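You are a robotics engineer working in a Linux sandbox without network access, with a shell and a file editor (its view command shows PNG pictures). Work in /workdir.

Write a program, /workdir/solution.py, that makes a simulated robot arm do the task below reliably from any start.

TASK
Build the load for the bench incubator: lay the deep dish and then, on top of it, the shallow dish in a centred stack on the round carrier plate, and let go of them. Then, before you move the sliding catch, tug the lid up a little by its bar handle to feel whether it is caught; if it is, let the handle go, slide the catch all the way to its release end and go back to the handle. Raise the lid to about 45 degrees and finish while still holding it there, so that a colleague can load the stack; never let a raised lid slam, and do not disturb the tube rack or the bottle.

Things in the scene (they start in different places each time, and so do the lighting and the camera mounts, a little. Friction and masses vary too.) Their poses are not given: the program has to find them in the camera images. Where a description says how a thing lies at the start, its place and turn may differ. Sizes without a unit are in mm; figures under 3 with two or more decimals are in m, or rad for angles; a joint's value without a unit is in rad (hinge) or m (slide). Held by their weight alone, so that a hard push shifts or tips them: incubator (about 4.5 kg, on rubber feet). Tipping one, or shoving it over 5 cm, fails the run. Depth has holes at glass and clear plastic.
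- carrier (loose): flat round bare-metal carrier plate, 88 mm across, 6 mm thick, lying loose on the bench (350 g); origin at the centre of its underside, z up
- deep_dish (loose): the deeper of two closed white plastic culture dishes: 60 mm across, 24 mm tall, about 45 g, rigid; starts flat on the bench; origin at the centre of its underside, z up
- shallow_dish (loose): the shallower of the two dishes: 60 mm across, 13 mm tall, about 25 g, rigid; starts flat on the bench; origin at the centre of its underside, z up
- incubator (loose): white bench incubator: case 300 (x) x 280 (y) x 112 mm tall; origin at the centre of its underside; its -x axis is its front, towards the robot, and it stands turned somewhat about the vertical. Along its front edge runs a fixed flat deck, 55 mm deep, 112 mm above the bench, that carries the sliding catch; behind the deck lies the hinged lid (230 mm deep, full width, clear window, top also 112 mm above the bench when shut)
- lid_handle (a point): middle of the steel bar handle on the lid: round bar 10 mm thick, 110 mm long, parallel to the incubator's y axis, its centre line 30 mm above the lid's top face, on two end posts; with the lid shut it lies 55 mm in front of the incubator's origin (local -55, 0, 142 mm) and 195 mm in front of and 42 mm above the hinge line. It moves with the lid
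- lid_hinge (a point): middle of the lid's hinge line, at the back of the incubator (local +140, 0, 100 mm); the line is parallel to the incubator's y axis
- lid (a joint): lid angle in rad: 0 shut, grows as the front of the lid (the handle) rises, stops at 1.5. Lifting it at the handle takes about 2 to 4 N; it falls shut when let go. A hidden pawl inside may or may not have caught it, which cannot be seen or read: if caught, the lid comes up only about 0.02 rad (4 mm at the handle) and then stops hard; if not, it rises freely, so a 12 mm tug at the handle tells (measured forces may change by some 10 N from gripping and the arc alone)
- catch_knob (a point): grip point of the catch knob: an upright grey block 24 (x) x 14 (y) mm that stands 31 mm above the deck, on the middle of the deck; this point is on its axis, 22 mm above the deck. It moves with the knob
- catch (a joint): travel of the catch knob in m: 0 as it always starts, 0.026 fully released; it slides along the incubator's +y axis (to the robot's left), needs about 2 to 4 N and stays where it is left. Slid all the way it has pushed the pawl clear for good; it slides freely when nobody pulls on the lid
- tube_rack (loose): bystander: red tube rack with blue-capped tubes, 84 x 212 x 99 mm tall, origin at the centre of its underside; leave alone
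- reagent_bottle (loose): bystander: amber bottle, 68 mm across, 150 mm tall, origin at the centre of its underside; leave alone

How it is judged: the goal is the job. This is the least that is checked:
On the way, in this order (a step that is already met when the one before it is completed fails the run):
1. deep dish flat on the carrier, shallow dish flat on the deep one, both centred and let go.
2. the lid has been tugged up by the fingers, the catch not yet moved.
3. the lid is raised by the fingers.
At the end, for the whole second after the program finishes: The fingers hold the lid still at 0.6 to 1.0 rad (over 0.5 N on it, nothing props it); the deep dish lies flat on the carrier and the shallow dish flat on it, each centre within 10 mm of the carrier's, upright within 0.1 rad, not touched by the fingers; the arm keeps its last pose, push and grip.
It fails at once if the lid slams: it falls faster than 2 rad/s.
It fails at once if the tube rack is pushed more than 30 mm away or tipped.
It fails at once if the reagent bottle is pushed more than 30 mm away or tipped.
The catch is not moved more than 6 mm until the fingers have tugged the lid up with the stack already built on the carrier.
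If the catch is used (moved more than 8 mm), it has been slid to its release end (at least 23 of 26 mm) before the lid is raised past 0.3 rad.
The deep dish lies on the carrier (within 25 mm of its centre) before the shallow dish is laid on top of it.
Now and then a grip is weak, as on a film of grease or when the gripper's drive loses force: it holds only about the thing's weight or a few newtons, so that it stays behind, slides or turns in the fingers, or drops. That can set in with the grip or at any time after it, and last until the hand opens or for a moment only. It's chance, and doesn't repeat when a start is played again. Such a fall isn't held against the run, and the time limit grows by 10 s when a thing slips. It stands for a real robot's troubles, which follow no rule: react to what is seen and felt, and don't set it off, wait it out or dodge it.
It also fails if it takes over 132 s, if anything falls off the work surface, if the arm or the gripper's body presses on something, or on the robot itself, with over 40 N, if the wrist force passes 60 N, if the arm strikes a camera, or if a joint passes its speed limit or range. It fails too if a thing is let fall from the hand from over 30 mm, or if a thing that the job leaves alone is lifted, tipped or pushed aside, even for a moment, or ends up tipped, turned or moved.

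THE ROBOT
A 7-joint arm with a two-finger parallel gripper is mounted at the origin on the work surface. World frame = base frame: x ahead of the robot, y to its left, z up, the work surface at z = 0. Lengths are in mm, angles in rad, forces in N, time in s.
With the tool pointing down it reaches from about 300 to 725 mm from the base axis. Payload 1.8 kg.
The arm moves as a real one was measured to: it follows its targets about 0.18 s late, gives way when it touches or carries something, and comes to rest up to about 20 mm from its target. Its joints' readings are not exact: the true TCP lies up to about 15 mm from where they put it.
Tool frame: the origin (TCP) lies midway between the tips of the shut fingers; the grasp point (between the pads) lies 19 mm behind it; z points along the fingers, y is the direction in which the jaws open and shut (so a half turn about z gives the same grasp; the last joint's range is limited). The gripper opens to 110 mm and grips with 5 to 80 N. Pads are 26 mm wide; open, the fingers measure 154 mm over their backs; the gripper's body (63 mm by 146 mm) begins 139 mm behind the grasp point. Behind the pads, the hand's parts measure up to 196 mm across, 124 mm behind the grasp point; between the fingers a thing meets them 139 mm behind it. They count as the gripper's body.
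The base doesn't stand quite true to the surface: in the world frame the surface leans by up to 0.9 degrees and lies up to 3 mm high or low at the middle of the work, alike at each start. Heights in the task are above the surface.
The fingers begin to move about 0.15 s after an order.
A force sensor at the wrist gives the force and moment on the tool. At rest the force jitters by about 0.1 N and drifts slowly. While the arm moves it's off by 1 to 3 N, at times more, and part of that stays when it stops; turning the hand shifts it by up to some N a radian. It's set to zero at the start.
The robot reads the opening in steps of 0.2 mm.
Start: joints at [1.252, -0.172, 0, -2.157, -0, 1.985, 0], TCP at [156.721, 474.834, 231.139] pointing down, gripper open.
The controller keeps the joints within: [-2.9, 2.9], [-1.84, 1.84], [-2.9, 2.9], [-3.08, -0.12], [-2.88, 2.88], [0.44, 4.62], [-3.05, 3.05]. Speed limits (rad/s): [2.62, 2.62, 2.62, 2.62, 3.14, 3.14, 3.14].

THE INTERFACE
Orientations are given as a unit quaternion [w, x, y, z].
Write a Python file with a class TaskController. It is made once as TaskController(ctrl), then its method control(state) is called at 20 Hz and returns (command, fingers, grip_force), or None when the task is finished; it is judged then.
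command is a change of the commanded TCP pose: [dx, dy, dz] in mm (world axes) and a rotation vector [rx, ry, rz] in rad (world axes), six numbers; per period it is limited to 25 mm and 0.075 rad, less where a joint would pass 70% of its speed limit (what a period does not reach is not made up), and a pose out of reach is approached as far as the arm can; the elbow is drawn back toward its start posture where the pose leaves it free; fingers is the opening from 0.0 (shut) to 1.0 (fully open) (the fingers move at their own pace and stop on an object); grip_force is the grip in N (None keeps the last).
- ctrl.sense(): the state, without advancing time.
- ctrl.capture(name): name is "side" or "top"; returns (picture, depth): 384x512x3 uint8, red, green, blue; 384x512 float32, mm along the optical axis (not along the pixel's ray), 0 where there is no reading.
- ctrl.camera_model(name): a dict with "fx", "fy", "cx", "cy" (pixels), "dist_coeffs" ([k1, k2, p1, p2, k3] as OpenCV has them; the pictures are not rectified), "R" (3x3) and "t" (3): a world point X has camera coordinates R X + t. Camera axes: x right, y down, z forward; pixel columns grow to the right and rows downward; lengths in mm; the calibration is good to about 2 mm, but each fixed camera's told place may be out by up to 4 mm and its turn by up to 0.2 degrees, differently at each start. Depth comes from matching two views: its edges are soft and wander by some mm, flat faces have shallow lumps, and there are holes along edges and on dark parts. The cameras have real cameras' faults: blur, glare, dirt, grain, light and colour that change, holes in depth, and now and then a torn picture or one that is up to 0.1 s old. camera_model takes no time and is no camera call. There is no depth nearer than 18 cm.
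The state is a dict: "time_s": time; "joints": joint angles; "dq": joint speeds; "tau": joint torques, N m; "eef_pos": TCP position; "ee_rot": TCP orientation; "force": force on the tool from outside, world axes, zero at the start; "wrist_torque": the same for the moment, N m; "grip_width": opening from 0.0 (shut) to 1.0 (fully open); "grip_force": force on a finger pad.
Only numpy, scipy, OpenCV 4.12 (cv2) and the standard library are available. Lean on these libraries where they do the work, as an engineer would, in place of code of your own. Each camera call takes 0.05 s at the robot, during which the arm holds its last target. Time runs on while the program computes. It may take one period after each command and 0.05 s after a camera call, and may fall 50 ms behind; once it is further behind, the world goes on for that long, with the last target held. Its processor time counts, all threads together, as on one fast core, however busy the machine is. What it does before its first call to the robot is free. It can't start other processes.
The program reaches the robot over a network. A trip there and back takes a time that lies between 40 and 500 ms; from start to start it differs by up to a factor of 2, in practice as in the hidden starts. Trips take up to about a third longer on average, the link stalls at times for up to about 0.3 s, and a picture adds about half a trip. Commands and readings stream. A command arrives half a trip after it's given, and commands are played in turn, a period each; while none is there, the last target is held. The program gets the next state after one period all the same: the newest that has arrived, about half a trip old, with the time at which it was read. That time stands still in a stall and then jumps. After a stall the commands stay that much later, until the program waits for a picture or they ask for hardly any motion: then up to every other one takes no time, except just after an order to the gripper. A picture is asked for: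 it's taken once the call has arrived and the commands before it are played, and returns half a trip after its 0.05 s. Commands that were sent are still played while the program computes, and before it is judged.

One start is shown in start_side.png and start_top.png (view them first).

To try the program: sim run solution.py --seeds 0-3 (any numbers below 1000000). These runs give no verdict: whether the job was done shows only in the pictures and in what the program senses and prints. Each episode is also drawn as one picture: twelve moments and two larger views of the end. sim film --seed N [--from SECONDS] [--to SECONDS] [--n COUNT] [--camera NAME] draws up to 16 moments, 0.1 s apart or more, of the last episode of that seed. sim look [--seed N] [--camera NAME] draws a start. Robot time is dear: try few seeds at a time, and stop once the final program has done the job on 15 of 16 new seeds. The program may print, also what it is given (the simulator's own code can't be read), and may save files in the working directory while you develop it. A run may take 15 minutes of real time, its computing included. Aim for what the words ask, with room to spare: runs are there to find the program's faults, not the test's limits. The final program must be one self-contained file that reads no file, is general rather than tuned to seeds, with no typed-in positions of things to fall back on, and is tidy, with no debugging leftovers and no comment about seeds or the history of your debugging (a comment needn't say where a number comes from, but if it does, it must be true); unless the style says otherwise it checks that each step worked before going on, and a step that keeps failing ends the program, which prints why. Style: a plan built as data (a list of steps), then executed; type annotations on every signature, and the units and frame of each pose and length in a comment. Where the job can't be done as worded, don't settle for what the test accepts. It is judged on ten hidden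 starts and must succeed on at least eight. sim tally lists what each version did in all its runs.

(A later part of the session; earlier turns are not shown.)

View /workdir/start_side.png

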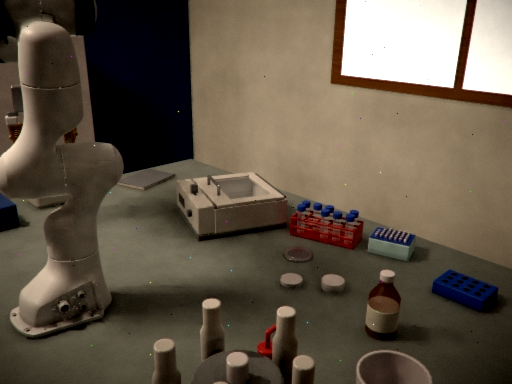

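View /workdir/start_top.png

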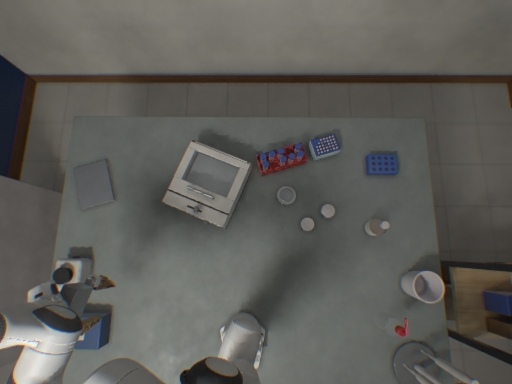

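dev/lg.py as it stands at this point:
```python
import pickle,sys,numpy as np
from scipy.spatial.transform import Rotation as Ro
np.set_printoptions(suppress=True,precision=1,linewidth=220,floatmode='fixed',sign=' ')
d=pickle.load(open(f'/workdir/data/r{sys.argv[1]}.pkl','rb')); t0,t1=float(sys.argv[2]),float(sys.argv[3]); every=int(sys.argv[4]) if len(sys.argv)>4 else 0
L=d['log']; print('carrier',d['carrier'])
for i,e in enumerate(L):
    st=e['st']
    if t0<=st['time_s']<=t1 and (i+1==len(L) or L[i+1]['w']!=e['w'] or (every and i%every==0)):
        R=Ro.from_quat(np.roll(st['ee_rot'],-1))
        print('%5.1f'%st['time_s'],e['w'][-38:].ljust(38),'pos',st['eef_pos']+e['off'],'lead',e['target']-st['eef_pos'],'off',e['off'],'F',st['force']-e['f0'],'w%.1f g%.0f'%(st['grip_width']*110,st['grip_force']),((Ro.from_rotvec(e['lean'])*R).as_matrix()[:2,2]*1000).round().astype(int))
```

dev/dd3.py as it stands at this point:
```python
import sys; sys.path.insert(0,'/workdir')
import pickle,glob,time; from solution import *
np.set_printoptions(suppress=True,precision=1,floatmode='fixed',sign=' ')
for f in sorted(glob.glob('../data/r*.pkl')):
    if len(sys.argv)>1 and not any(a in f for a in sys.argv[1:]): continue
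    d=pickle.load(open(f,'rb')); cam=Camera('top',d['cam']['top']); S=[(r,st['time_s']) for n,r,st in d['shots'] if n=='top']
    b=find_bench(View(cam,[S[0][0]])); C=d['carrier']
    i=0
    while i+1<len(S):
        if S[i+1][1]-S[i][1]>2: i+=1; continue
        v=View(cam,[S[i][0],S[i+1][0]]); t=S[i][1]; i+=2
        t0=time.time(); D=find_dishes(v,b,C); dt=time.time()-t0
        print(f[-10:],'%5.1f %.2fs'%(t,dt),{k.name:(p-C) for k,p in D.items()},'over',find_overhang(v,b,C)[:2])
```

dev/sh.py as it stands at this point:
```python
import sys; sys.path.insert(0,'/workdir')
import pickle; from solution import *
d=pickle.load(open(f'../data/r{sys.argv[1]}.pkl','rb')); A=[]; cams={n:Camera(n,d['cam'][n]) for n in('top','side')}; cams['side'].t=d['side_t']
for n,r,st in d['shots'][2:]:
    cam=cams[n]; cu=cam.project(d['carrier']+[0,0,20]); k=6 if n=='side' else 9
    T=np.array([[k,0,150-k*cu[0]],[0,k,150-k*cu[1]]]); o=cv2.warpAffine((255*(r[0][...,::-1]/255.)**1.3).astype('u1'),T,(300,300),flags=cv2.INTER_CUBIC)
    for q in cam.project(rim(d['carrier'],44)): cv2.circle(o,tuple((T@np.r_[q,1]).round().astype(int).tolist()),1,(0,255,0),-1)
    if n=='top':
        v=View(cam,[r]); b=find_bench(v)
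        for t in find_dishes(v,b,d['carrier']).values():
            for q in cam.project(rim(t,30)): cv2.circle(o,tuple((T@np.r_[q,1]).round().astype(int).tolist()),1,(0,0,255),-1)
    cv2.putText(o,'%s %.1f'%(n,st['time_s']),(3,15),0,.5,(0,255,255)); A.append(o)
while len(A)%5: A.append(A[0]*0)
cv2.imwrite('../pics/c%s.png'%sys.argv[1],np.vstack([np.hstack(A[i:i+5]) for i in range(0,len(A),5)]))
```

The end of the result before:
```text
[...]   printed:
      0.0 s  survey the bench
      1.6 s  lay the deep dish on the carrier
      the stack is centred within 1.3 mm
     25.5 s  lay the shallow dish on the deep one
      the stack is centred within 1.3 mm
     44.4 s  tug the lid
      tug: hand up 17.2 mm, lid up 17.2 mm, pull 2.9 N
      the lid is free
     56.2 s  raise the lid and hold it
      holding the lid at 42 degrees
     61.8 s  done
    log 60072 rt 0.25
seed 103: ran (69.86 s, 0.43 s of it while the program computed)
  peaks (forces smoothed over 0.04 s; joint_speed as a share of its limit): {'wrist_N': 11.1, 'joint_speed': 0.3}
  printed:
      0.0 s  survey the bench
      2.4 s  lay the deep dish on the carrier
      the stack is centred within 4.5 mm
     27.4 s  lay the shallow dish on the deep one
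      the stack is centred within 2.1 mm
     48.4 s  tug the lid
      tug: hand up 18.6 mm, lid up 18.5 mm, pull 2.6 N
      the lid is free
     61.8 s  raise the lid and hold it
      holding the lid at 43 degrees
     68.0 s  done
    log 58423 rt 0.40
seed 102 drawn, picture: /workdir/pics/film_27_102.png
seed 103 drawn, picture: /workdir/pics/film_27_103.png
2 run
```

```bash
cd /workdir/dev && python3 lg.py 58423 14 25.5 4 | cut -c1-200; python3 dd3.py 58423 60072; python3 sh.py 58423
```

View /workdir/pics/c58423.png

```text
carrier [ 413.3 -127.7   -0.5]
 14.2 stack/take/close_around/approach/creep pos [ 347.1 -269.1   -3.8] lead [  3.8  -2.2 -13.5] off [ 0.5 16.2 -6.7] F [ 0.2 -0.2 -0.4] w88.1 g0 [-10  16]
 14.3 stack/take/close_around/approach/creep pos [ 347.2 -269.1   -6.1] lead [  3.7  -2.2 -14.3] off [ 0.5 16.2 -6.7] F [-0.0  0.4  0.2] w88.1 g0 [-10  16]
 14.4 stack/take/close_around/approach/creep pos [ 347.3 -269.2   -6.8] lead [  3.6  -2.1 -14.3] off [ 0.5 16.2 -6.7] F [-0.9  0.4  3.4] w88.1 g2 [-10  16]
 14.5 ck/take/close_around/relax/hover/glide pos [ 347.4 -269.2   -7.4] lead [ 3.2 -2.1 -4.6] off [ 0.6 16.3 -7.2] F [-1.4  1.0  4.6] w88.1 g2 [-10  16]
 14.7 ck/take/close_around/relax/hover/glide pos [ 347.4 -269.2   -7.6] lead [ 2.7 -2.1 10.6] off [ 0.6 16.3 -7.2] F [-1.8  1.3  6.3] w88.1 g3 [-9 16]
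 14.9 tack/take/close_around/grasp/move_jaws pos [ 347.5 -269.2   -7.7] lead [ 2.7 -2.1 10.7] off [ 0.6 16.3 -7.2] F [-2.4  1.6  8.0] w88.1 g4 [-8 16]
 15.1 tack/take/close_around/grasp/move_jaws pos [ 347.5 -269.2   -7.8] lead [ 2.7 -2.1 10.9] off [ 0.6 16.3 -7.2] F [-2.8  2.3 10.3] w88.1 g5 [-7 16]
 15.4 tack/take/close_around/grasp/move_jaws pos [ 348.2 -269.7   -6.7] lead [ 2.0 -1.5  9.7] off [ 0.6 16.3 -7.3] F [-0.3  0.0 -0.3] w88.1 g0 [-5 15]
 15.6 stack/take/close_around/grasp/wait     pos [ 349.5 -270.8   -4.4] lead [ 0.7 -0.5  7.4] off [ 0.6 16.3 -7.3] F [-0.3  0.3  0.0] w84.4 g0 [-1 12]
 15.7 stack/take/close_around/grasp/wait     pos [ 350.0 -271.2   -3.6] lead [ 0.2 -0.1  6.6] off [ 0.6 16.3 -7.3] F [-0.2 -0.1  0.2] w77.6 g0 [  1  11]
 16.0 stack/take/close_around/grasp/wait     pos [ 350.1 -271.1   -3.5] lead [ 0.1 -0.1  6.5] off [ 0.6 16.3 -7.3] F [ 0.4 -0.3 -0.1] w59.7 g0 [  1  11]
 16.0 stack/take/close_around/grasp/wait     pos [ 350.1 -271.1   -3.5] lead [ 0.1 -0.1  6.5] off [ 0.6 16.3 -7.3] F [ 0.0 -0.1 -0.3] w57.5 g15 [  1  11]
 16.1 stack/lay/shift/glide                  pos [ 350.1 -271.1   -3.5] lead [ 0.1 -0.1  7.8] off [ 0.6 16.3 -7.3] F [ 0.0  0.0 -0.3] w57.5 g15 [  1  11]
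 16.4 stack/lay/shift/glide                  pos [ 350.2 -271.1   -3.5] lead [ 0.1 -0.1 25.6] off [ 0.6 16.3 -7.3] F [ 0.2 -0.1 -0.2] w57.5 g15 [  1  11]
 16.4 stack/lay/shift/glide                  pos [ 350.2 -271.1   -3.5] lead [ 0.1 -0.1 26.9] off [ 0.6 16.3 -7.3] F [ 0.2 -0.2  0.0] w57.5 g15 [  1  11]
 16.5 stack/lay/hover/glide                  pos [ 350.2 -271.1   -3.5] lead [  3.8   5.3  27.0] off [ 0.6 16.3 -7.3] F [ 0.1 -0.0  0.2] w57.5 g15 [  1  11]
 16.7 stack/lay/hover/glide                  pos [ 350.1 -271.1   -3.5] lead [ 18.5  28.2  27.3] off [ 0.6 16.3 -7.3] F [ 0.1 -0.1  0.0] w57.5 g15 [  1  11]
 17.0 stack/lay/hover/glide                  pos [ 349.6 -270.3   -0.4] lead [ 38.1  63.0  24.5] off [ 0.6 16.3 -7.3] F [-0.5  0.1 -1.7] w57.5 g15 [  0  13]
 17.2 stack/lay/hover/glide                  pos [ 350.2 -269.4   12.8] lead [  53.8  100.4   11.7] off [ 0.7 16.3 -7.3] F [-0.2 -0.7 -0.2] w57.5 g15 [  3  14]
 17.4 stack/lay/hover/glide                  pos [ 357.1 -262.0   18.3] lead [  56.4  122.3    6.5] off [ 0.4 16.3 -7.4] F [-0.8 -1.5 -0.4] w57.5 g15 [  6  12]
 17.6 stack/lay/hover/glide                  pos [ 373.6 -236.9   18.2] lead [  41.9  108.1    6.7] off [-0.5 16.3 -7.4] F [-0.2 -0.5 -0.2] w57.5 g15 [  4  13]
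 17.7 stack/lay/hover/glide                  pos [ 384.9 -217.7   18.1] lead [ 31.4  89.0  12.5] off [-1.2 16.3 -7.4] F [ 0.4 -0.4 -1.3] w57.5 g15 [  3  13]
 18.0 stack/lay/look_at_hand/settle          pos [ 410.2 -159.6   17.6] lead [  4.1  30.4  13.0] off [-3.1 15.9 -7.4] F [ 0.5  0.7 -1.2] w57.5 g15 [-2 14]
 18.1 stack/lay/look_at_hand/settle          pos [ 416.1 -136.9   17.8] lead [-2.5  7.5 12.8] off [-3.9 15.6 -7.3] F [ 0.0  0.7 -0.4] w57.5 g15 [-4 13]
 18.1 stack/lay/look_at_hand/settle          pos [ 416.3 -136.2   17.8] lead [-2.7  6.8 12.8] off [-3.9 15.6 -7.3] F [-0.1  0.5 -0.4] w57.5 g15 [-4 13]
 18.6 stack/lay/look_at_hand/settle          pos [ 416.7 -130.4   23.0] lead [-3.3  0.9  7.5] off [-4.1 15.5 -7.4] F [ 0.2 -0.5 -0.2] w57.5 g15 [-4 10]
 18.8 stack/lay/look_at_hand/settle          pos [ 416.7 -131.1   24.1] lead [-3.3  1.6  6.5] off [-4.0 15.5 -7.4] F [ 0.1  0.0 -0.6] w57.5 g15 [-4 10]
 19.8 stack/lay/creep                        pos [ 417.4 -131.1   24.2] lead [-2.6  5.5  4.0] off [-3.5 15.1 -7.3] F [-0.0  0.1  0.2] w57.5 g15 [-3 10]
 20.1 stack/lay/creep                        pos [ 417.4 -131.2   24.2] lead [-3.4  6.4  1.6] off [-3.5 15.1 -7.3] F [ 0.1  0.1  0.0] w57.5 g15 [-3 10]
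 20.2 stack/lay/creep                        pos [ 417.5 -130.9   24.2] lead [-4.3  6.9 -0.8] off [-3.5 15.1 -7.3] F [-0.2 -0.2 -0.0] w57.5 g15 [-3 10]
 20.4 stack/lay/creep                        pos [ 418.3 -127.4   24.0] lead [-6.4  2.3 -3.0] off [-3.6 15.1 -7.3] F [ 0.6  0.0  0.1] w57.5 g15 [-3 10]
 20.7 stack/lay/creep                        pos [ 416.3 -125.2   22.6] lead [-4.3 -1.3 -3.9] off [-3.7 15.0 -7.3] F [ 0.1  0.4  0.4] w56.7 g15 [-7 12]
 20.8 stack/lay/creep                        pos [ 414.2 -124.6   21.3] lead [-1.5 -2.8 -5.0] off [-3.7 15.0 -7.2] F [-0.0  0.2  0.3] w56.7 g15 [-10  13]
 21.1 stack/lay/creep                        pos [ 411.2 -124.4   19.6] lead [ 3.1 -3.7 -5.7] off [-3.7 15.0 -7.2] F [-0.1  0.3  0.3] w56.7 g15 [-15  14]
 21.2 stack/lay/creep                        pos [ 409.7 -125.2   19.0] lead [ 6.2 -3.0 -7.4] off [-3.7 15.0 -7.2] F [ 0.4  0.2 -0.1] w56.7 g15 [-16  15]
 21.5 stack/lay/creep                        pos [ 409.2 -125.7   18.5] lead [ 7.9 -2.7 -9.4] off [-3.7 14.9 -7.2] F [ 0.2 -0.1 -0.0] w56.7 g15 [-16  16]
 21.6 stack/lay/creep                        pos [ 409.7 -125.9   17.4] lead [  8.0  -2.7 -10.6] off [-3.7 15.0 -7.2] F [-0.0  0.0  0.2] w56.7 g15 [-15  15]
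 21.9 stack/lay/creep                        pos [ 410.3 -125.6   13.9] lead [ 8.0 -3.4 -8.9] off [-3.7 15.0 -7.2] F [-0.0  0.4 -0.2] w56.7 g15 [-15  16]
 22.0 stack/lay/creep                        pos [ 410.6 -125.3   11.4] lead [ 8.4 -4.2 -7.5] off [-3.7 15.0 -7.2] F [ 0.1  0.3 -0.2] w56.7 g15 [-15  16]
 22.1 stack/lay/creep                        pos [ 410.7 -125.3   10.4] lead [ 8.9 -4.7 -7.5] off [-3.7 15.0 -7.2] F [-0.2 -0.1  0.1] w56.7 g15 [-15  17]
 22.4 stack/lay/creep                        pos [ 411.7 -125.5    8.4] lead [ 7.9 -4.7 -6.2] off [-3.7 15.0 -7.2] F [-0.4  0.2  1.5] w56.7 g15 [-12  16]
 22.4 stack/lay/relax/hover/glide            pos [ 411.8 -125.6    8.4] lead [ 7.4 -4.2 -5.1] off [-3.7 15.0 -7.2] F [-0.6  0.3  1.8] w56.7 g15 [-12  16]
 22.6 stack/lay/relax/hover/glide            pos [ 412.0 -125.8    8.3] lead [ 3.1 -0.8  5.3] off [-3.7 15.0 -7.2] F [-0.1  0.4  1.9] w56.7 g15 [-11  16]
 22.8 stack/lay/wait                         pos [ 412.5 -126.1    8.2] lead [ 2.6 -0.6  5.4] off [-3.7 15.0 -7.2] F [-0.4  0.4  2.7] w56.7 g15 [-10  15]
 23.1 stack/lay/release/move_jaws            pos [ 413.1 -126.4    8.1] lead [ 2.0 -0.2  5.5] off [-3.7 15.0 -7.2] F [-0.6  0.5  3.2] w56.7 g15 [-8 15]
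 23.2 stack/lay/release/move_jaws            pos [ 413.1 -126.4    8.1] lead [ 2.0 -0.3  5.5] off [-3.7 15.0 -7.2] F [-0.5 -0.3  2.7] w56.7 g15 [-8 15]
 23.2 stack/lay/release/wait                 pos [ 413.2 -126.3    8.2] lead [ 1.9 -0.3  5.4] off [-3.7 15.0 -7.2] F [-0.1 -0.3  1.4] w56.7 g15 [-8 15]
 23.5 stack/lay/release/wait                 pos [ 413.5 -125.5    8.3] lead [ 1.6 -1.1  5.3] off [-3.7 15.0 -7.2] F [-0.0 -0.1  1.0] w56.7 g15 [-8 15]
 23.6 stack/lay/release/wait                 pos [ 413.5 -125.3    8.3] lead [ 1.6 -1.3  5.3] off [-3.7 15.0 -7.2] F [ 0.2 -0.0  0.4] w62.0 g0 [-8 15]
 23.8 stack/lay/release/wait                 pos [ 413.6 -125.1    8.3] lead [ 1.5 -1.5  5.3] off [-3.7 15.0 -7.2] F [ 0.2  0.2  0.4] w74.7 g0 [-8 15]
 23.9 stack/look_at_dishes/glide             pos [ 413.6 -125.1    8.3] lead [ 1.5 -1.5  6.8] off [-3.7 15.0 -7.2] F [ 0.0  0.2  0.5] w79.4 g0 [-8 15]
 24.0 stack/look_at_dishes/glide             pos [ 413.6 -125.1    8.2] lead [ 1.5 -1.5 39.1] off [-3.7 15.0 -7.2] F [-0.1  0.1  0.3] w83.9 g0 [-8 15]
 24.2 stack/look_at_dishes/glide             pos [ 413.6 -125.1    8.3] lead [ 1.5 -1.5 98.1] off [-3.7 15.0 -7.2] F [ 0.1  0.0  0.4] w84.1 g0 [-8 15]
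 24.5 stack/look_at_dishes/glide             pos [ 413.6 -125.1    8.3] lead [  1.5  -1.5 153.1] off [-3.7 15.0 -7.2] F [-0.1 -0.0  0.1] w84.1 g0 [-8 15]
 24.6 stack/look_at_dishes/glide             pos [ 413.9 -125.2   12.9] lead [  1.2  -1.4 170.6] off [-3.7 15.0 -7.2] F [ 0.0  0.4 -1.3] w84.1 g0 [-8 15]
 24.8 stack/look_at_dishes/glide             pos [ 414.4 -125.4   42.4] lead [   3.1   21.9  141.3] off [-3.5 15.1 -7.3] F [-0.7  1.0 -0.7] w84.1 g0 [-17  17]
 25.0 stack/look_at_dishes/glide             pos [ 418.2 -126.6  115.5] lead [-0.2 80.5 68.7] off [-3.0 15.4 -7.5] F [-0.8 -0.3  1.4] w84.1 g0 [-12  14]
 25.2 stack/look_at_dishes/glide             pos [ 418.0 -126.4  171.3] lead [ -8.8 143.0  13.3] off [-2.6 15.5 -7.8] F [-1.0 -0.3  3.5] w84.1 g0 [ 4  8]
 25.4 stack/look_at_dishes/glide             pos [ 417.7 -125.2  183.1] lead [-19.3 180.4   2.0] off [-2.5 15.5 -7.8] F [-0.9 -0.6  1.9] w84.1 g0 [ 10   6]
 25.5 stack/look_at_dishes/glide             pos [ 418.1 -119.1  182.8] lead [-21.6 179.5   2.4] off [-2.7 15.5 -7.8] F [-0.0 -2.0  1.1] w84.1 g0 [ 6  7]
r58423.pkl   0.4 0.07s {'deep dish': array([ -66.2, -141.4,   16.9]), 'shallow dish': array([113.3, -52.8,   5.3])} over [ 0.0  0.0]
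r58423.pkl  26.6 0.06s {'deep dish': array([  2.7,   3.6,  24.2]), 'shallow dish': array([113.2, -53.1,   5.9])} over [ 0.7  0.7]
r58423.pkl  47.7 0.05s {'shallow dish': array([  1.5,   1.4,  37.1])} over [ 1.4  0.5]
r58423.pkl  66.9 0.05s {'shallow dish': array([  1.7,   1.6,  36.5])} over [ 1.1  1.0]
r60072.pkl   0.4 0.06s {'deep dish': array([ 138.5, -139.5,   15.0]), 'shallow dish': array([ -53.9, -166.8,    3.9])} over [ 0.0  0.0]
r60072.pkl  25.1 0.06s {'deep dish': array([  0.9,   1.0,  23.9]), 'shallow dish': array([ -54.0, -166.7,    4.0])} over [ 0.2  0.0]
r60072.pkl  44.0 0.06s {'shallow dish': array([-1.2, -0.6, 37.0])} over [ 1.4 -1.0]
r60072.pkl  60.9 0.05s {'shallow dish': array([-1.4,  0.1, 36.8])} over [ 0.0  0.0]
```

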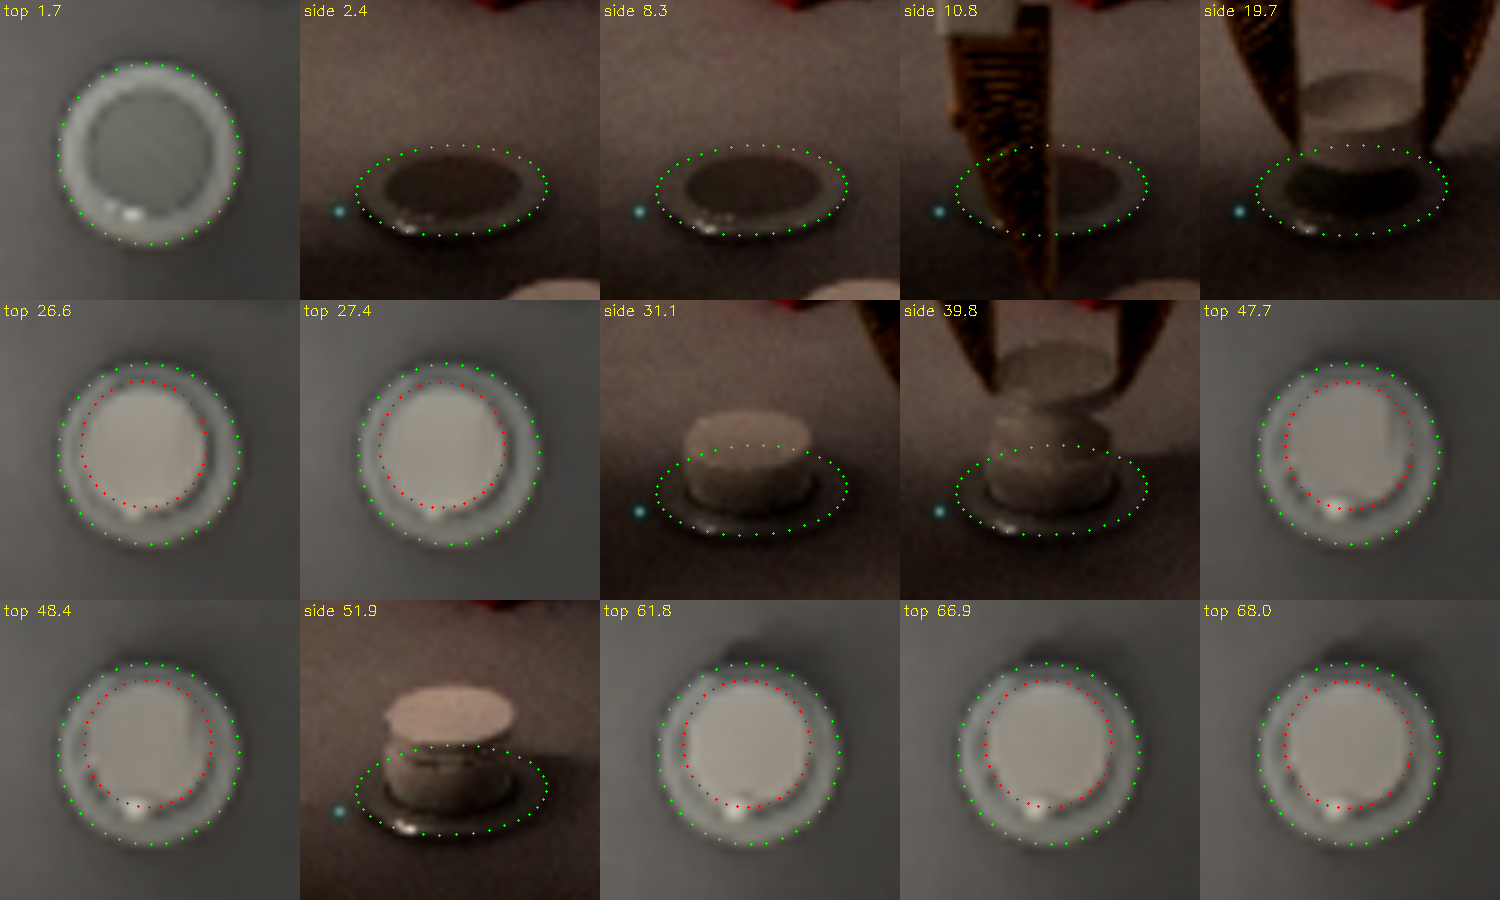

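```bash
cd /workdir && sim run solution.py --seeds 200-203
```

```text
seed 200: ran (62.45 s, 0.44 s of it while the program computed)
  peaks (forces smoothed over 0.04 s; joint_speed as a share of its limit): {'wrist_N': 5.07, 'joint_speed': 0.56}
  printed:
      0.0 s  survey the bench
      1.7 s  lay the deep dish on the carrier
      the stack is centred within 2.9 mm
     25.1 s  lay the shallow dish on the deep one
      the stack is centred within 2.8 mm
     45.1 s  tug the lid
      tug: hand up 15.1 mm, lid up 14.2 mm, pull 2.3 N
      the lid is free
     55.5 s  raise the lid and hold it
      holding the lid at 44 degrees
     60.9 s  done
seed 201: ran (64.83 s, 0.46 s of it while the program computed)
  peaks (forces smoothed over 0.04 s; joint_speed as a share of its limit): {'wrist_N': 7.21, 'joint_speed': 0.4}
  printed:
      0.0 s  survey the bench
      1.9 s  lay the deep dish on the carrier
      the stack is centred within 2.3 mm
     26.6 s  lay the shallow dish on the deep one
      the stack is centred within 1.4 mm
     46.2 s  tug the lid
      tug: hand up 16.8 mm, lid up 16.6 mm, pull 3.0 N
      the lid is free
     57.4 s  raise the lid and hold it
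      holding the lid at 44 degrees
     63.2 s  done
seed 202: ran (100.12 s, 0.44 s of it while the program computed)
  peaks (forces smoothed over 0.04 s; joint_speed as a share of its limit): {'wrist_N': 16.85, 'joint_speed': 0.41}
  printed:
      0.0 s  survey the bench
      2.7 s  lay the deep dish on the carrier
      the stack is centred within 2.1 mm
     29.1 s  lay the shallow dish on the deep one
      the stack is centred within 1.0 mm
     51.0 s  tug the lid
      tug: hand up 6.3 mm, lid up 7.0 mm, pull 15.5 N
      the lid is caught
     64.2 s  release the catch
      catch: pushed 28.2 mm, against 13.0 N at the end
     79.8 s  raise the lid and hold it
      tug: hand up 18.9 mm, lid up 19.1 mm, pull 2.8 N
      the lid is free
      holding the lid at 43 degrees
     98.4 s  done
seed 203: ran (94.24 s, 0.45 s of it while the program computed)
  peaks (forces smoothed over 0.04 s; joint_speed as a share of its limit): {'wrist_N': 14.39, 'joint_speed': 0.33}
  printed:
      0.0 s  survey the bench
      2.2 s  lay the deep dish on the carrier
      the stack is centred within 3.2 mm
     27.4 s  lay the shallow dish on the deep one
      the stack is centred within 2.7 mm
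     47.7 s  tug the lid
      tug: hand up 6.3 mm, lid up 6.5 mm, pull 14.0 N
      the lid is caught
     59.5 s  release the catch
      catch: pushed 32.7 mm, against 12.5 N at the end
     75.7 s  raise the lid and hold it
      tug: hand up 17.1 mm, lid up 17.8 mm, pull 2.7 N
      the lid is free
      holding the lid at 42 degrees
     92.6 s  done
seed 200 drawn, picture: /workdir/pics/film_31_200.png
seed 201 drawn, picture: /workdir/pics/film_31_201.png
seed 202 drawn, picture: /workdir/pics/film_31_202.png
seed 203 drawn, picture: /workdir/pics/film_31_203.png
4 run
```

View /workdir/pics/film_31_202.png

View /workdir/pics/film_31_200.png

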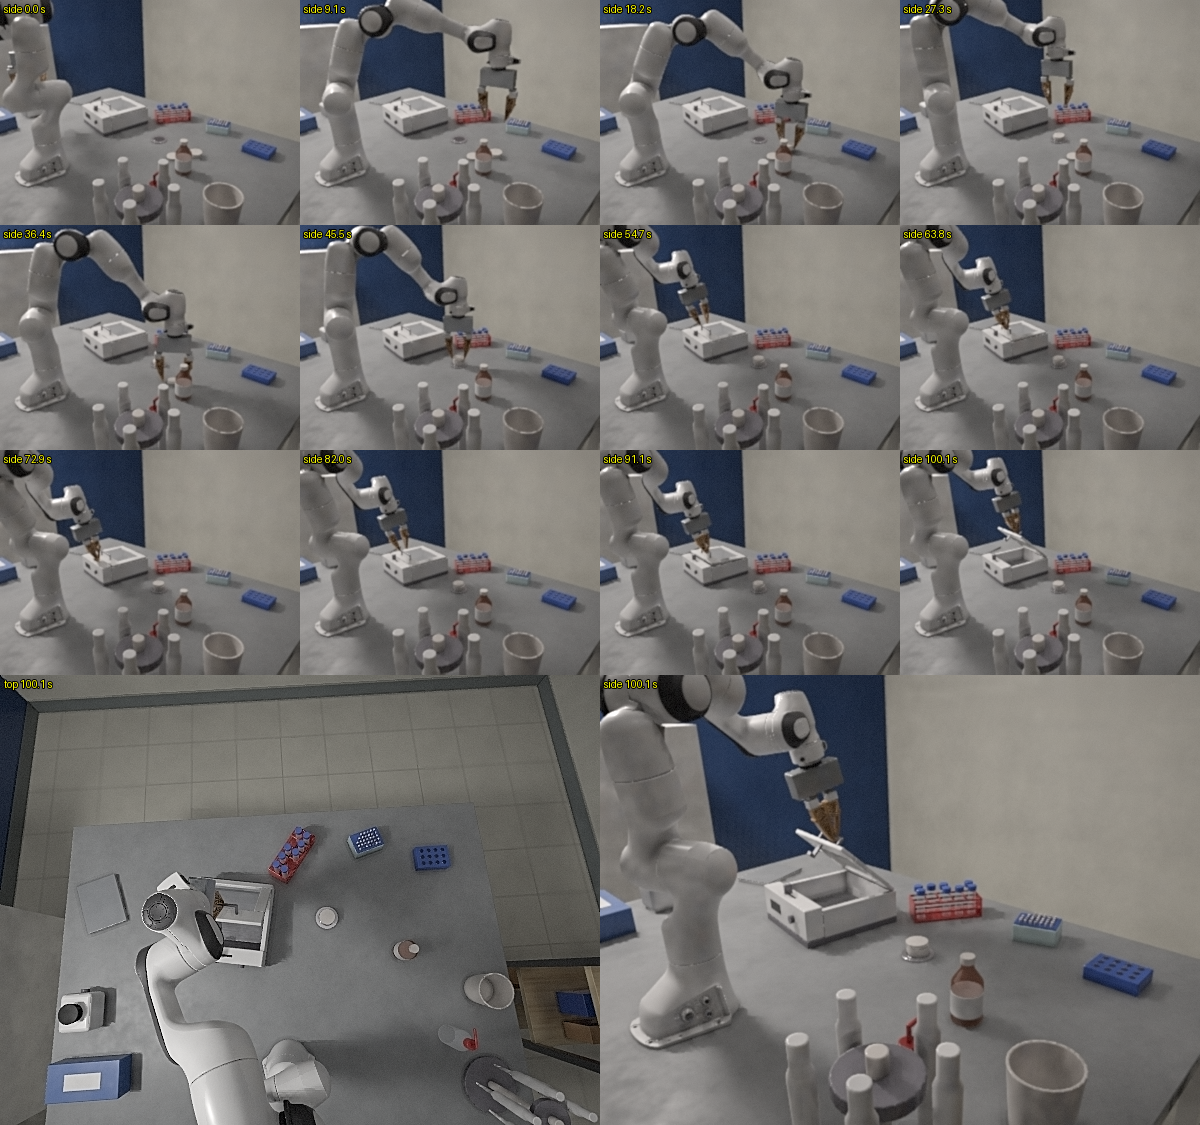

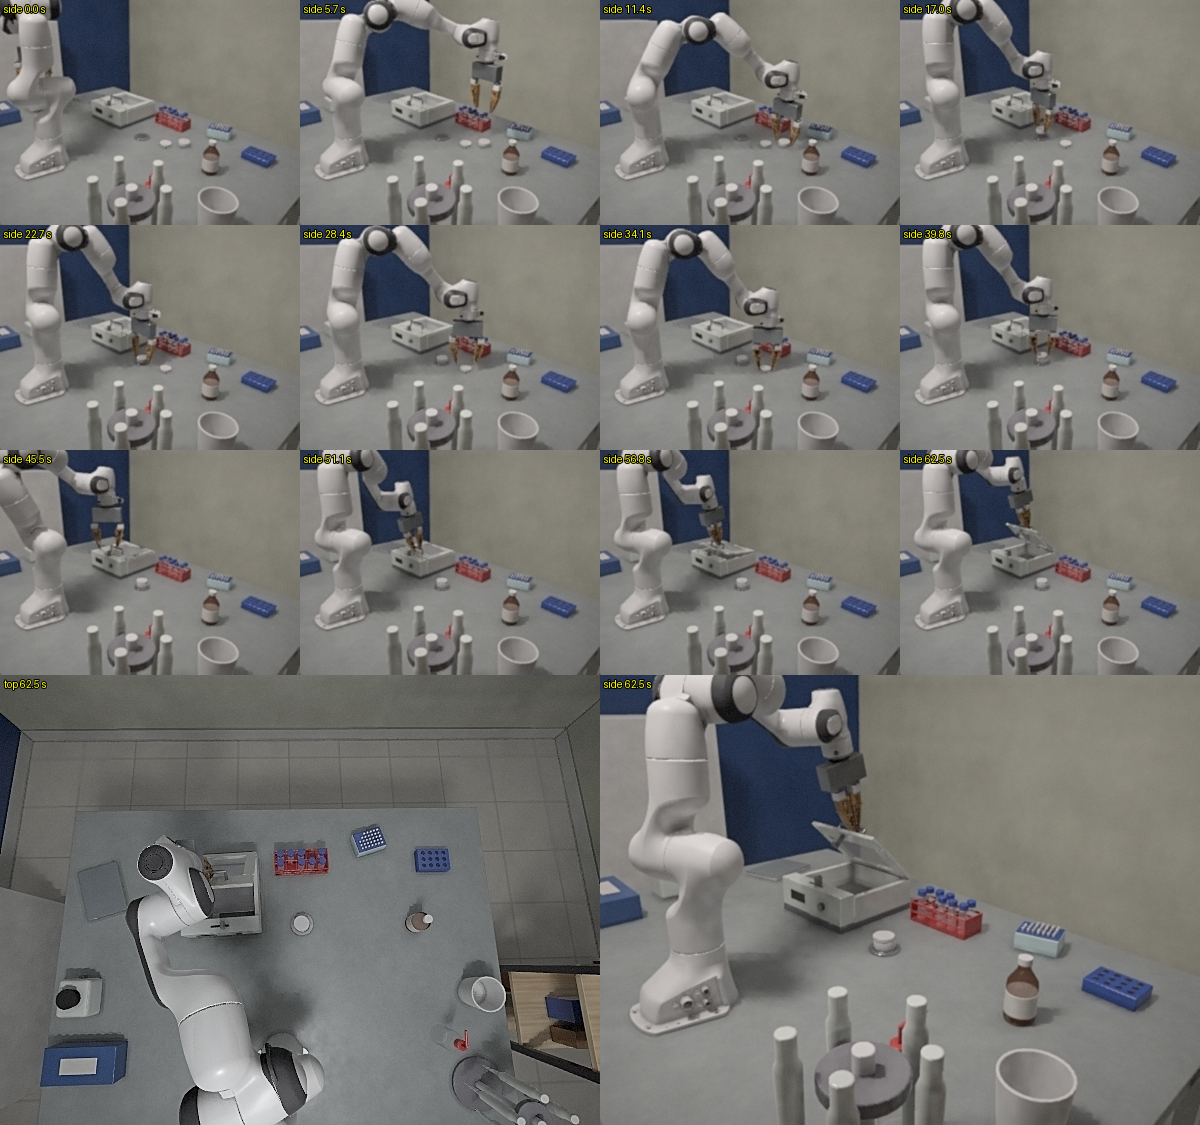

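```bash
cd /workdir && sim run solution.py --seeds 204-207
```

```text
seed 204: ran (86.59 s, 0.43 s of it while the program computed)
  peaks (forces smoothed over 0.04 s; joint_speed as a share of its limit): {'wrist_N': 13.02, 'joint_speed': 0.31}
  printed:
      0.0 s  survey the bench
      1.9 s  lay the deep dish on the carrier
      the stack is centred within 3.0 mm
     24.6 s  lay the shallow dish on the deep one
      the stack is centred within 2.6 mm
     44.5 s  tug the lid
      tug: hand up 6.3 mm, lid up 7.1 mm, pull 12.5 N
      the lid is caught
     55.5 s  release the catch
      catch: pushed 31.3 mm, against 11.4 N at the end
     69.4 s  raise the lid and hold it
      tug: hand up 15.4 mm, lid up 16.0 mm, pull 2.9 N
      the lid is free
      holding the lid at 43 degrees
     85.0 s  done
seed 205: ran (87.17 s, 0.41 s of it while the program computed)
  peaks (forces smoothed over 0.04 s; joint_speed as a share of its limit): {'wrist_N': 14.33, 'joint_speed': 0.38}
  printed:
      0.0 s  survey the bench
      1.5 s  lay the deep dish on the carrier
      the stack is centred within 2.3 mm
     25.9 s  lay the shallow dish on the deep one
      the stack is centred within 2.7 mm
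     44.0 s  tug the lid
      tug: hand up 6.5 mm, lid up 5.7 mm, pull 13.7 N
      the lid is caught
     55.1 s  release the catch
      catch: pushed 28.8 mm, against 11.3 N at the end
     70.1 s  raise the lid and hold it
      tug: hand up 15.6 mm, lid up 15.0 mm, pull 3.6 N
      the lid is free
      holding the lid at 43 degrees
     85.6 s  done
seed 206: ran (84.4 s, 0.51 s of it while the program computed)
  peaks (forces smoothed over 0.04 s; joint_speed as a share of its limit): {'wrist_N': 9.44, 'joint_speed': 0.33}
  printed:
      0.0 s  survey the bench
      2.4 s  lay the deep dish on the carrier
     16.7 s  failed: it slipped out of the fingers
     16.7 s  lay the deep dish on the carrier
      the stack is centred within 1.1 mm
     43.4 s  lay the shallow dish on the deep one
      the stack is centred within 4.0 mm
     64.7 s  tug the lid
      tug: hand up 18.8 mm, lid up 19.1 mm, pull 2.9 N
      the lid is free
     76.5 s  raise the lid and hold it
      holding the lid at 43 degrees
     82.7 s  done
seed 207: ran (67.81 s, 0.4 s of it while the program computed)
  peaks (forces smoothed over 0.04 s; joint_speed as a share of its limit): {'wrist_N': 5.98, 'joint_speed': 0.54}
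  printed:
      0.0 s  survey the bench
      2.1 s  lay the deep dish on the carrier
      the stack is centred within 0.8 mm
     28.0 s  lay the shallow dish on the deep one
      the stack is centred within 3.7 mm
     48.8 s  tug the lid
      tug: hand up 16.8 mm, lid up 17.1 mm, pull 2.7 N
      the lid is free
     60.2 s  raise the lid and hold it
      holding the lid at 44 degrees
     66.2 s  done
seed 204 drawn, picture: /workdir/pics/film_35_204.png
seed 205 drawn, picture: /workdir/pics/film_35_205.png
seed 206 drawn, picture: /workdir/pics/film_35_206.png
seed 207 drawn, picture: /workdir/pics/film_35_207.png
4 run
```

```bash
cd /workdir && cat > dev/ends.py <<'EOF'
import sys,glob,cv2,numpy as np
A=[]
for s in sys.argv[1:]:
    f=sorted(glob.glob(f'/workdir/pics/film_*_{s}.png'),key=lambda f:int(f.split('_')[-2]))[-1]; im=cv2.imread(f)
    a=cv2.resize(im[790:1020,130:470],None,fx=1.3,fy=1.3,interpolation=cv2.INTER_CUBIC); b=cv2.resize(im[790:1020,730:1070],None,fx=1.3,fy=1.3,interpolation=cv2.INTER_CUBIC)
    o=np.hstack([a,b]); cv2.putText(o,s,(3,20),0,.7,(0,255,255),2); A.append(o)
if len(A)%2: A.append(A[0]*0)
cv2.imwrite('/workdir/pics/ends.png',np.vstack([np.hstack(A[i:i+2]) for i in range(0,len(A),2)]))
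EOF
python3 dev/ends.py 201 203 204 205 206 207
```

View /workdir/pics/ends.png

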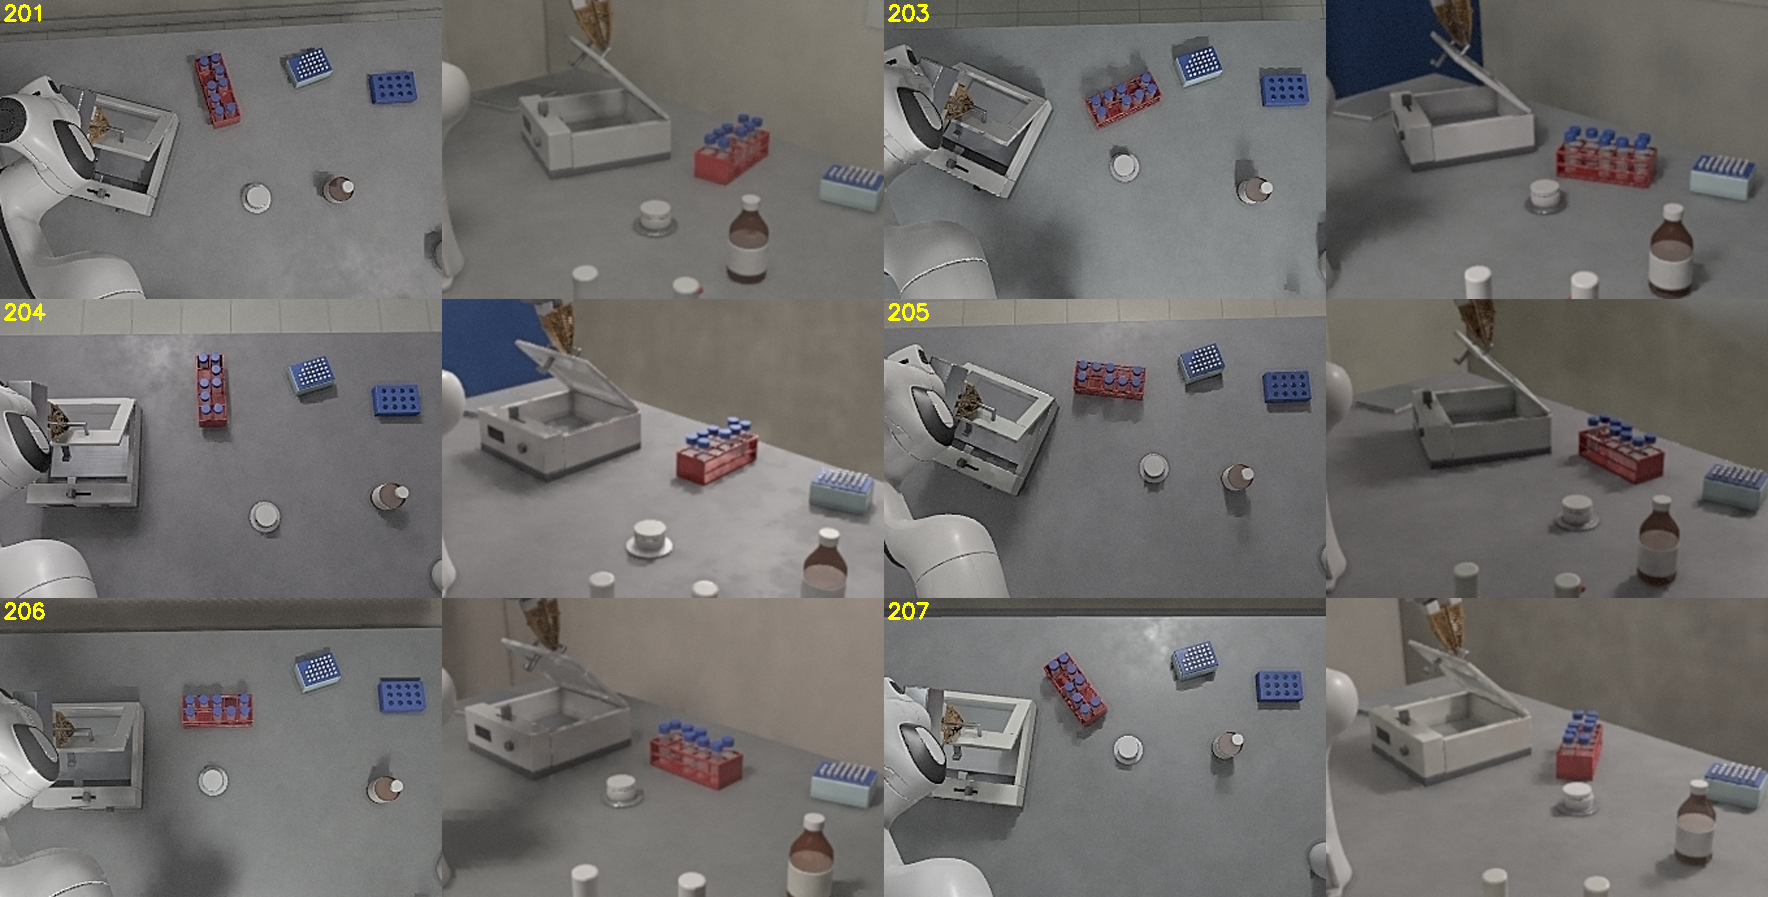

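```bash
cd /workdir && sim run solution.py --seeds 208-211
```

```text
seed 208: ran (63.24 s, 0.43 s of it while the program computed)
  peaks (forces smoothed over 0.04 s; joint_speed as a share of its limit): {'wrist_N': 7.13, 'joint_speed': 0.51}
  printed:
      0.0 s  survey the bench
      1.9 s  lay the deep dish on the carrier
      the stack is centred within 1.2 mm
     25.5 s  lay the shallow dish on the deep one
      the stack is centred within 4.3 mm
     45.0 s  tug the lid
      tug: hand up 14.1 mm, lid up 13.7 mm, pull 3.2 N
      the lid is free
     55.9 s  raise the lid and hold it
      holding the lid at 45 degrees
     61.6 s  done
seed 209: ran (95.64 s, 0.36 s of it while the program computed)
  peaks (forces smoothed over 0.04 s; joint_speed as a share of its limit): {'wrist_N': 15.8, 'joint_speed': 0.33}
  printed:
      0.0 s  survey the bench
      2.4 s  lay the deep dish on the carrier
      the stack is centred within 1.1 mm
     27.6 s  lay the shallow dish on the deep one
      the stack is centred within 2.1 mm
     48.2 s  tug the lid
      tug: hand up 6.1 mm, lid up 5.5 mm, pull 14.0 N
      the lid is caught
     61.1 s  release the catch
      catch: pushed 30.0 mm, against 12.1 N at the end
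     75.5 s  raise the lid and hold it
      tug: hand up 18.4 mm, lid up 17.8 mm, pull 3.4 N
      the lid is free
      holding the lid at 44 degrees
     94.0 s  done
seed 210: ran (91.73 s, 0.5 s of it while the program computed)
  peaks (forces smoothed over 0.04 s; joint_speed as a share of its limit): {'wrist_N': 16.17, 'joint_speed': 0.46}
  printed:
      0.0 s  survey the bench
      2.2 s  lay the deep dish on the carrier
      the stack is centred within 2.6 mm
     24.9 s  lay the shallow dish on the deep one
      the stack is centred within 3.6 mm
     45.4 s  tug the lid
      tug: hand up 6.3 mm, lid up 6.1 mm, pull 15.2 N
      the lid is caught
     58.1 s  release the catch
      catch: pushed 29.1 mm, against 12.2 N at the end
     72.6 s  raise the lid and hold it
      tug: hand up 17.6 mm, lid up 18.0 mm, pull 3.5 N
      the lid is free
      holding the lid at 44 degrees
     90.0 s  done
seed 211: ran (96.57 s, 0.42 s of it while the program computed)
  peaks (forces smoothed over 0.04 s; joint_speed as a share of its limit): {'wrist_N': 14.45, 'joint_speed': 0.35}
  printed:
      0.0 s  survey the bench
      2.8 s  lay the deep dish on the carrier
      the stack is centred within 3.4 mm
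     28.2 s  lay the shallow dish on the deep one
      the stack is centred within 4.9 mm
     49.6 s  tug the lid
      tug: hand up 6.7 mm, lid up 5.8 mm, pull 13.8 N
      the lid is caught
     62.6 s  release the catch
      catch: pushed 27.3 mm, against 12.8 N at the end
     77.4 s  raise the lid and hold it
      tug: hand up 17.5 mm, lid up 17.4 mm, pull 2.1 N
      the lid is free
      holding the lid at 44 degrees
     94.9 s  done
seed 208 drawn, picture: /workdir/pics/film_39_208.png
seed 209 drawn, picture: /workdir/pics/film_39_209.png
seed 210 drawn, picture: /workdir/pics/film_39_210.png
seed 211 drawn, picture: /workdir/pics/film_39_211.png
4 run
```

```bash
cd /workdir && sim run solution.py --seeds 212-215; python3 dev/ends.py 208 209 210 211 212 213 214 215; sim tally | tail -3
```

View /workdir/pics/ends.png

```text
seed 212: ran (9.56 s, 0.38 s of it while the program computed)
  peaks (forces smoothed over 0.04 s; joint_speed as a share of its limit): {'wrist_N': 0.04, 'joint_speed': 0.0}
  printed:
      0.0 s  survey the bench
      1.8 s  failed: the carrier is not seen
      1.8 s  survey the bench
      4.0 s  failed: the carrier is not seen
      4.0 s  survey the bench
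      6.0 s  failed: the carrier is not seen
      6.0 s  survey the bench
      8.0 s  failed: the carrier is not seen
    Giving up: could not survey the bench in 4 tries; last because the carrier is not seen.
seed 213: ran (97.52 s, 0.36 s of it while the program computed)
  peaks (forces smoothed over 0.04 s; joint_speed as a share of its limit): {'wrist_N': 13.38, 'joint_speed': 0.44}
  printed:
      0.0 s  survey the bench
      2.4 s  lay the deep dish on the carrier
      the stack is centred within 2.8 mm
     26.0 s  lay the shallow dish on the deep one
      the stack is centred within 4.1 mm
     52.3 s  tug the lid
      tug: hand up 6.3 mm, lid up 5.2 mm, pull 12.7 N
      the lid is caught
     65.0 s  release the catch
      catch: pushed 29.3 mm, against 12.4 N at the end
     79.2 s  raise the lid and hold it
      tug: hand up 15.7 mm, lid up 14.7 mm, pull 2.6 N
      the lid is free
      holding the lid at 43 degrees
     95.7 s  done
seed 214: ran (86.78 s, 0.49 s of it while the program computed)
  peaks (forces smoothed over 0.04 s; joint_speed as a share of its limit): {'wrist_N': 13.15, 'joint_speed': 0.51}
  printed:
      0.0 s  survey the bench
      2.3 s  lay the deep dish on the carrier
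      the stack is centred within 2.7 mm
     29.0 s  lay the shallow dish on the deep one
     52.2 s  failed: the stack is 5.6 mm off centre
     52.2 s  lay the shallow dish on the deep one
      the stack is centred within 2.7 mm
     66.6 s  tug the lid
      tug: hand up 24.7 mm, lid up 23.9 mm, pull 2.4 N
      the lid is free
     79.2 s  raise the lid and hold it
      holding the lid at 45 degrees
     85.1 s  done
seed 215: ran (69.06 s, 0.37 s of it while the program computed)
  peaks (forces smoothed over 0.04 s; joint_speed as a share of its limit): {'wrist_N': 9.7, 'joint_speed': 0.34}
  printed:
      0.0 s  survey the bench
      2.4 s  lay the deep dish on the carrier
      the stack is centred within 1.0 mm
     27.2 s  lay the shallow dish on the deep one
      the stack is centred within 0.8 mm
     47.9 s  tug the lid
      tug: hand up 17.1 mm, lid up 17.7 mm, pull 2.4 N
      the lid is free
     61.3 s  raise the lid and hold it
      holding the lid at 45 degrees
     67.3 s  done
seed 212 drawn, picture: /workdir/pics/film_43_212.png
seed 213 drawn, picture: /workdir/pics/film_43_213.png
seed 214 drawn, picture: /workdir/pics/film_43_214.png
seed 215 drawn, picture: /workdir/pics/film_43_215.png
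4 run
version 10, dev/logged.py: 2 runs, on seeds 102-103; peak wrist force 11 N, highest fall 0 mm, largest shift of a thing to be left alone 0 mm
version 11, dev/logged.py: 2 runs, on seeds 102-103; peak wrist force 11 N, highest fall 0 mm, largest shift of a thing to be left alone 0 mm
version 12, solution.py as it stands: 16 runs, on seeds 200-215; peak wrist force 17 N, highest fall 0 mm, largest shift of a thing to be left alone 0 mm
```

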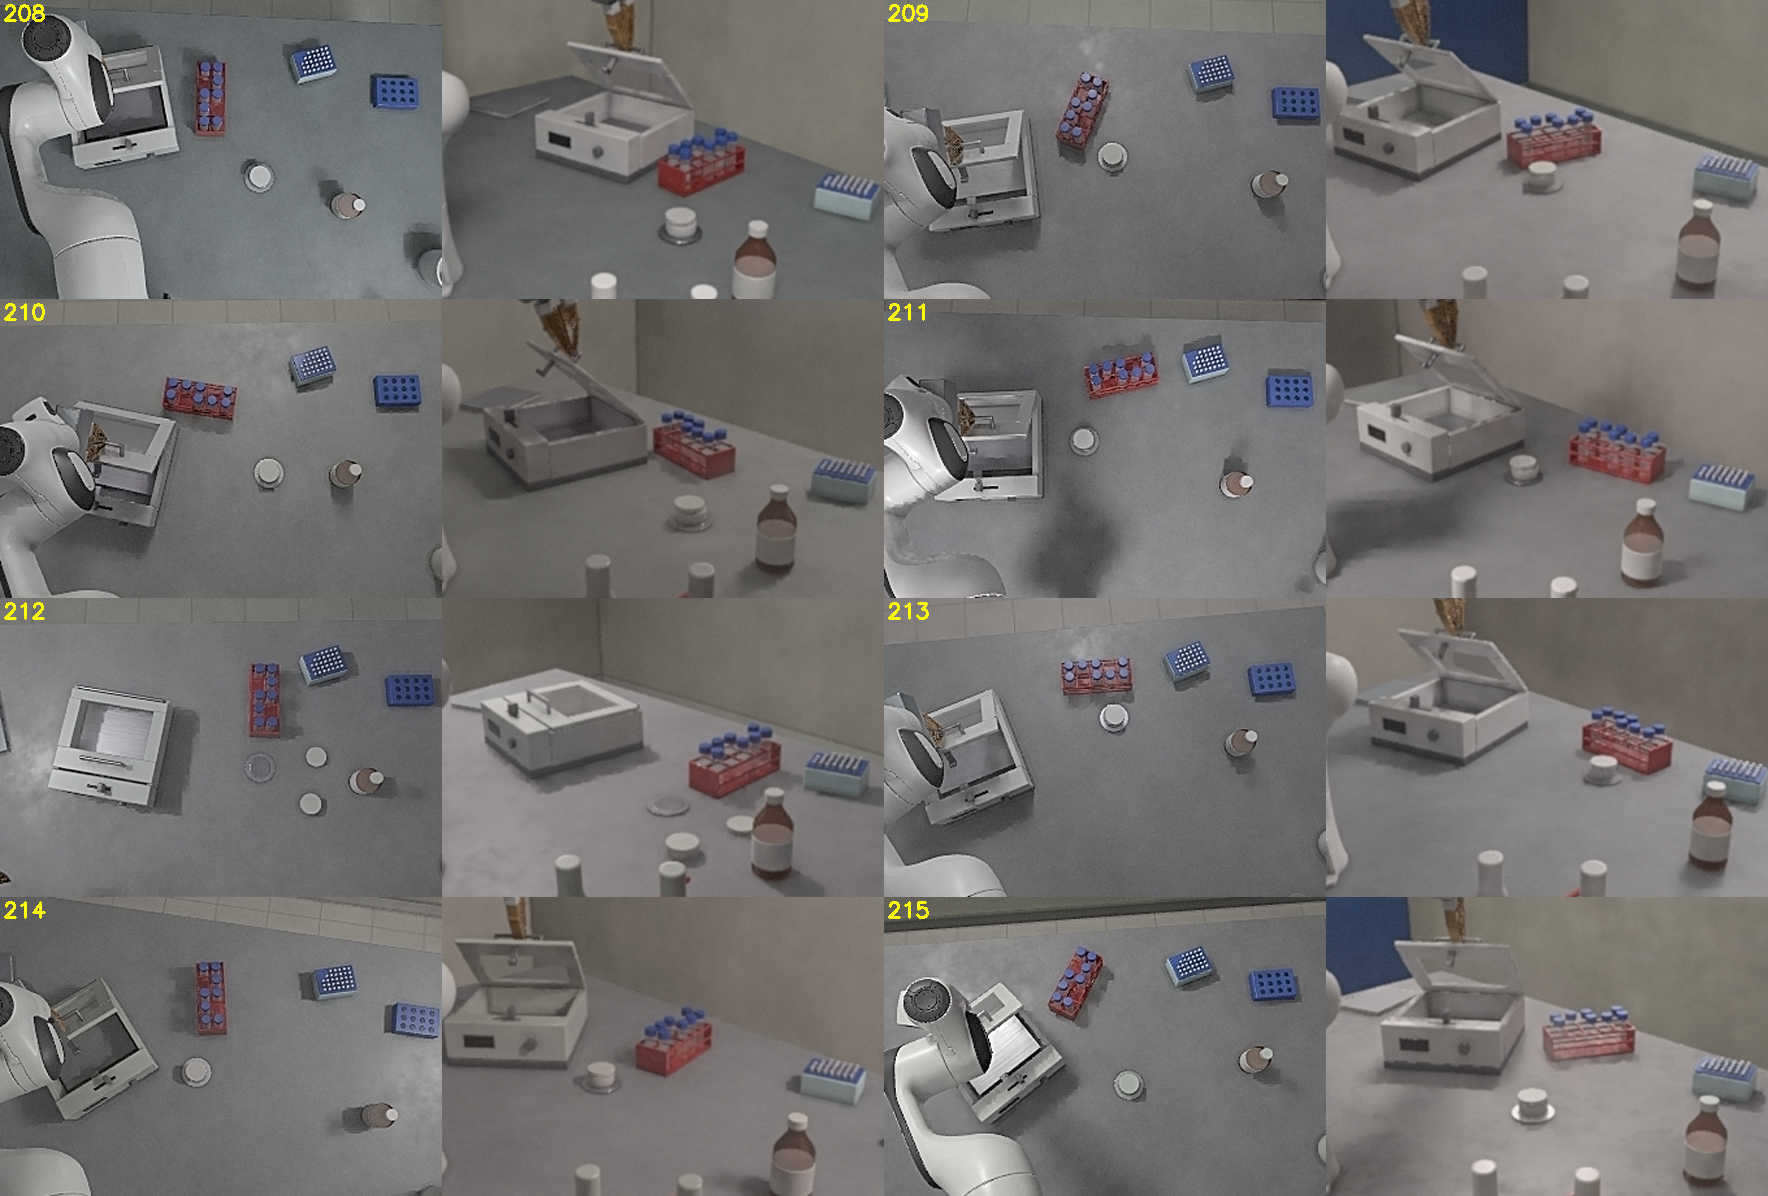

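```bash
cd /workdir && python3 - <<'EOF'
import ast,re
s=open('solution.py').read(); t=ast.parse(s)
print('unannotated:',[f.name for f in ast.walk(t) if isinstance(f,ast.FunctionDef) and (f.returns is None or any(a.annotation is None and a.arg!='self' for a in f.args.args))])
print('leftovers:',re.findall(r'(?i)seed|debug|DBG|pickle|open\(|TODO',s))
names=[n.name for n in ast.walk(t) if isinstance(n,(ast.FunctionDef,ast.ClassDef))]+re.findall(r'(?m)^([A-Z_]+) =',s)
print('unused:',[n for n in names if len(re.findall(r'\b'+n+r'\b',s))<2])
print('lines',s.count('\n'),'longest',max(map(len,s.splitlines())))
EOF
sim tally | tail -1
```

```text
unannotated: []
leftovers: []
unused: ['TaskController', 'control']
lines 1270 longest 108
version 12, solution.py as it stands: 16 runs, on seeds 200-215; peak wrist force 17 N, highest fall 0 mm, largest shift of a thing to be left alone 0 mm
```

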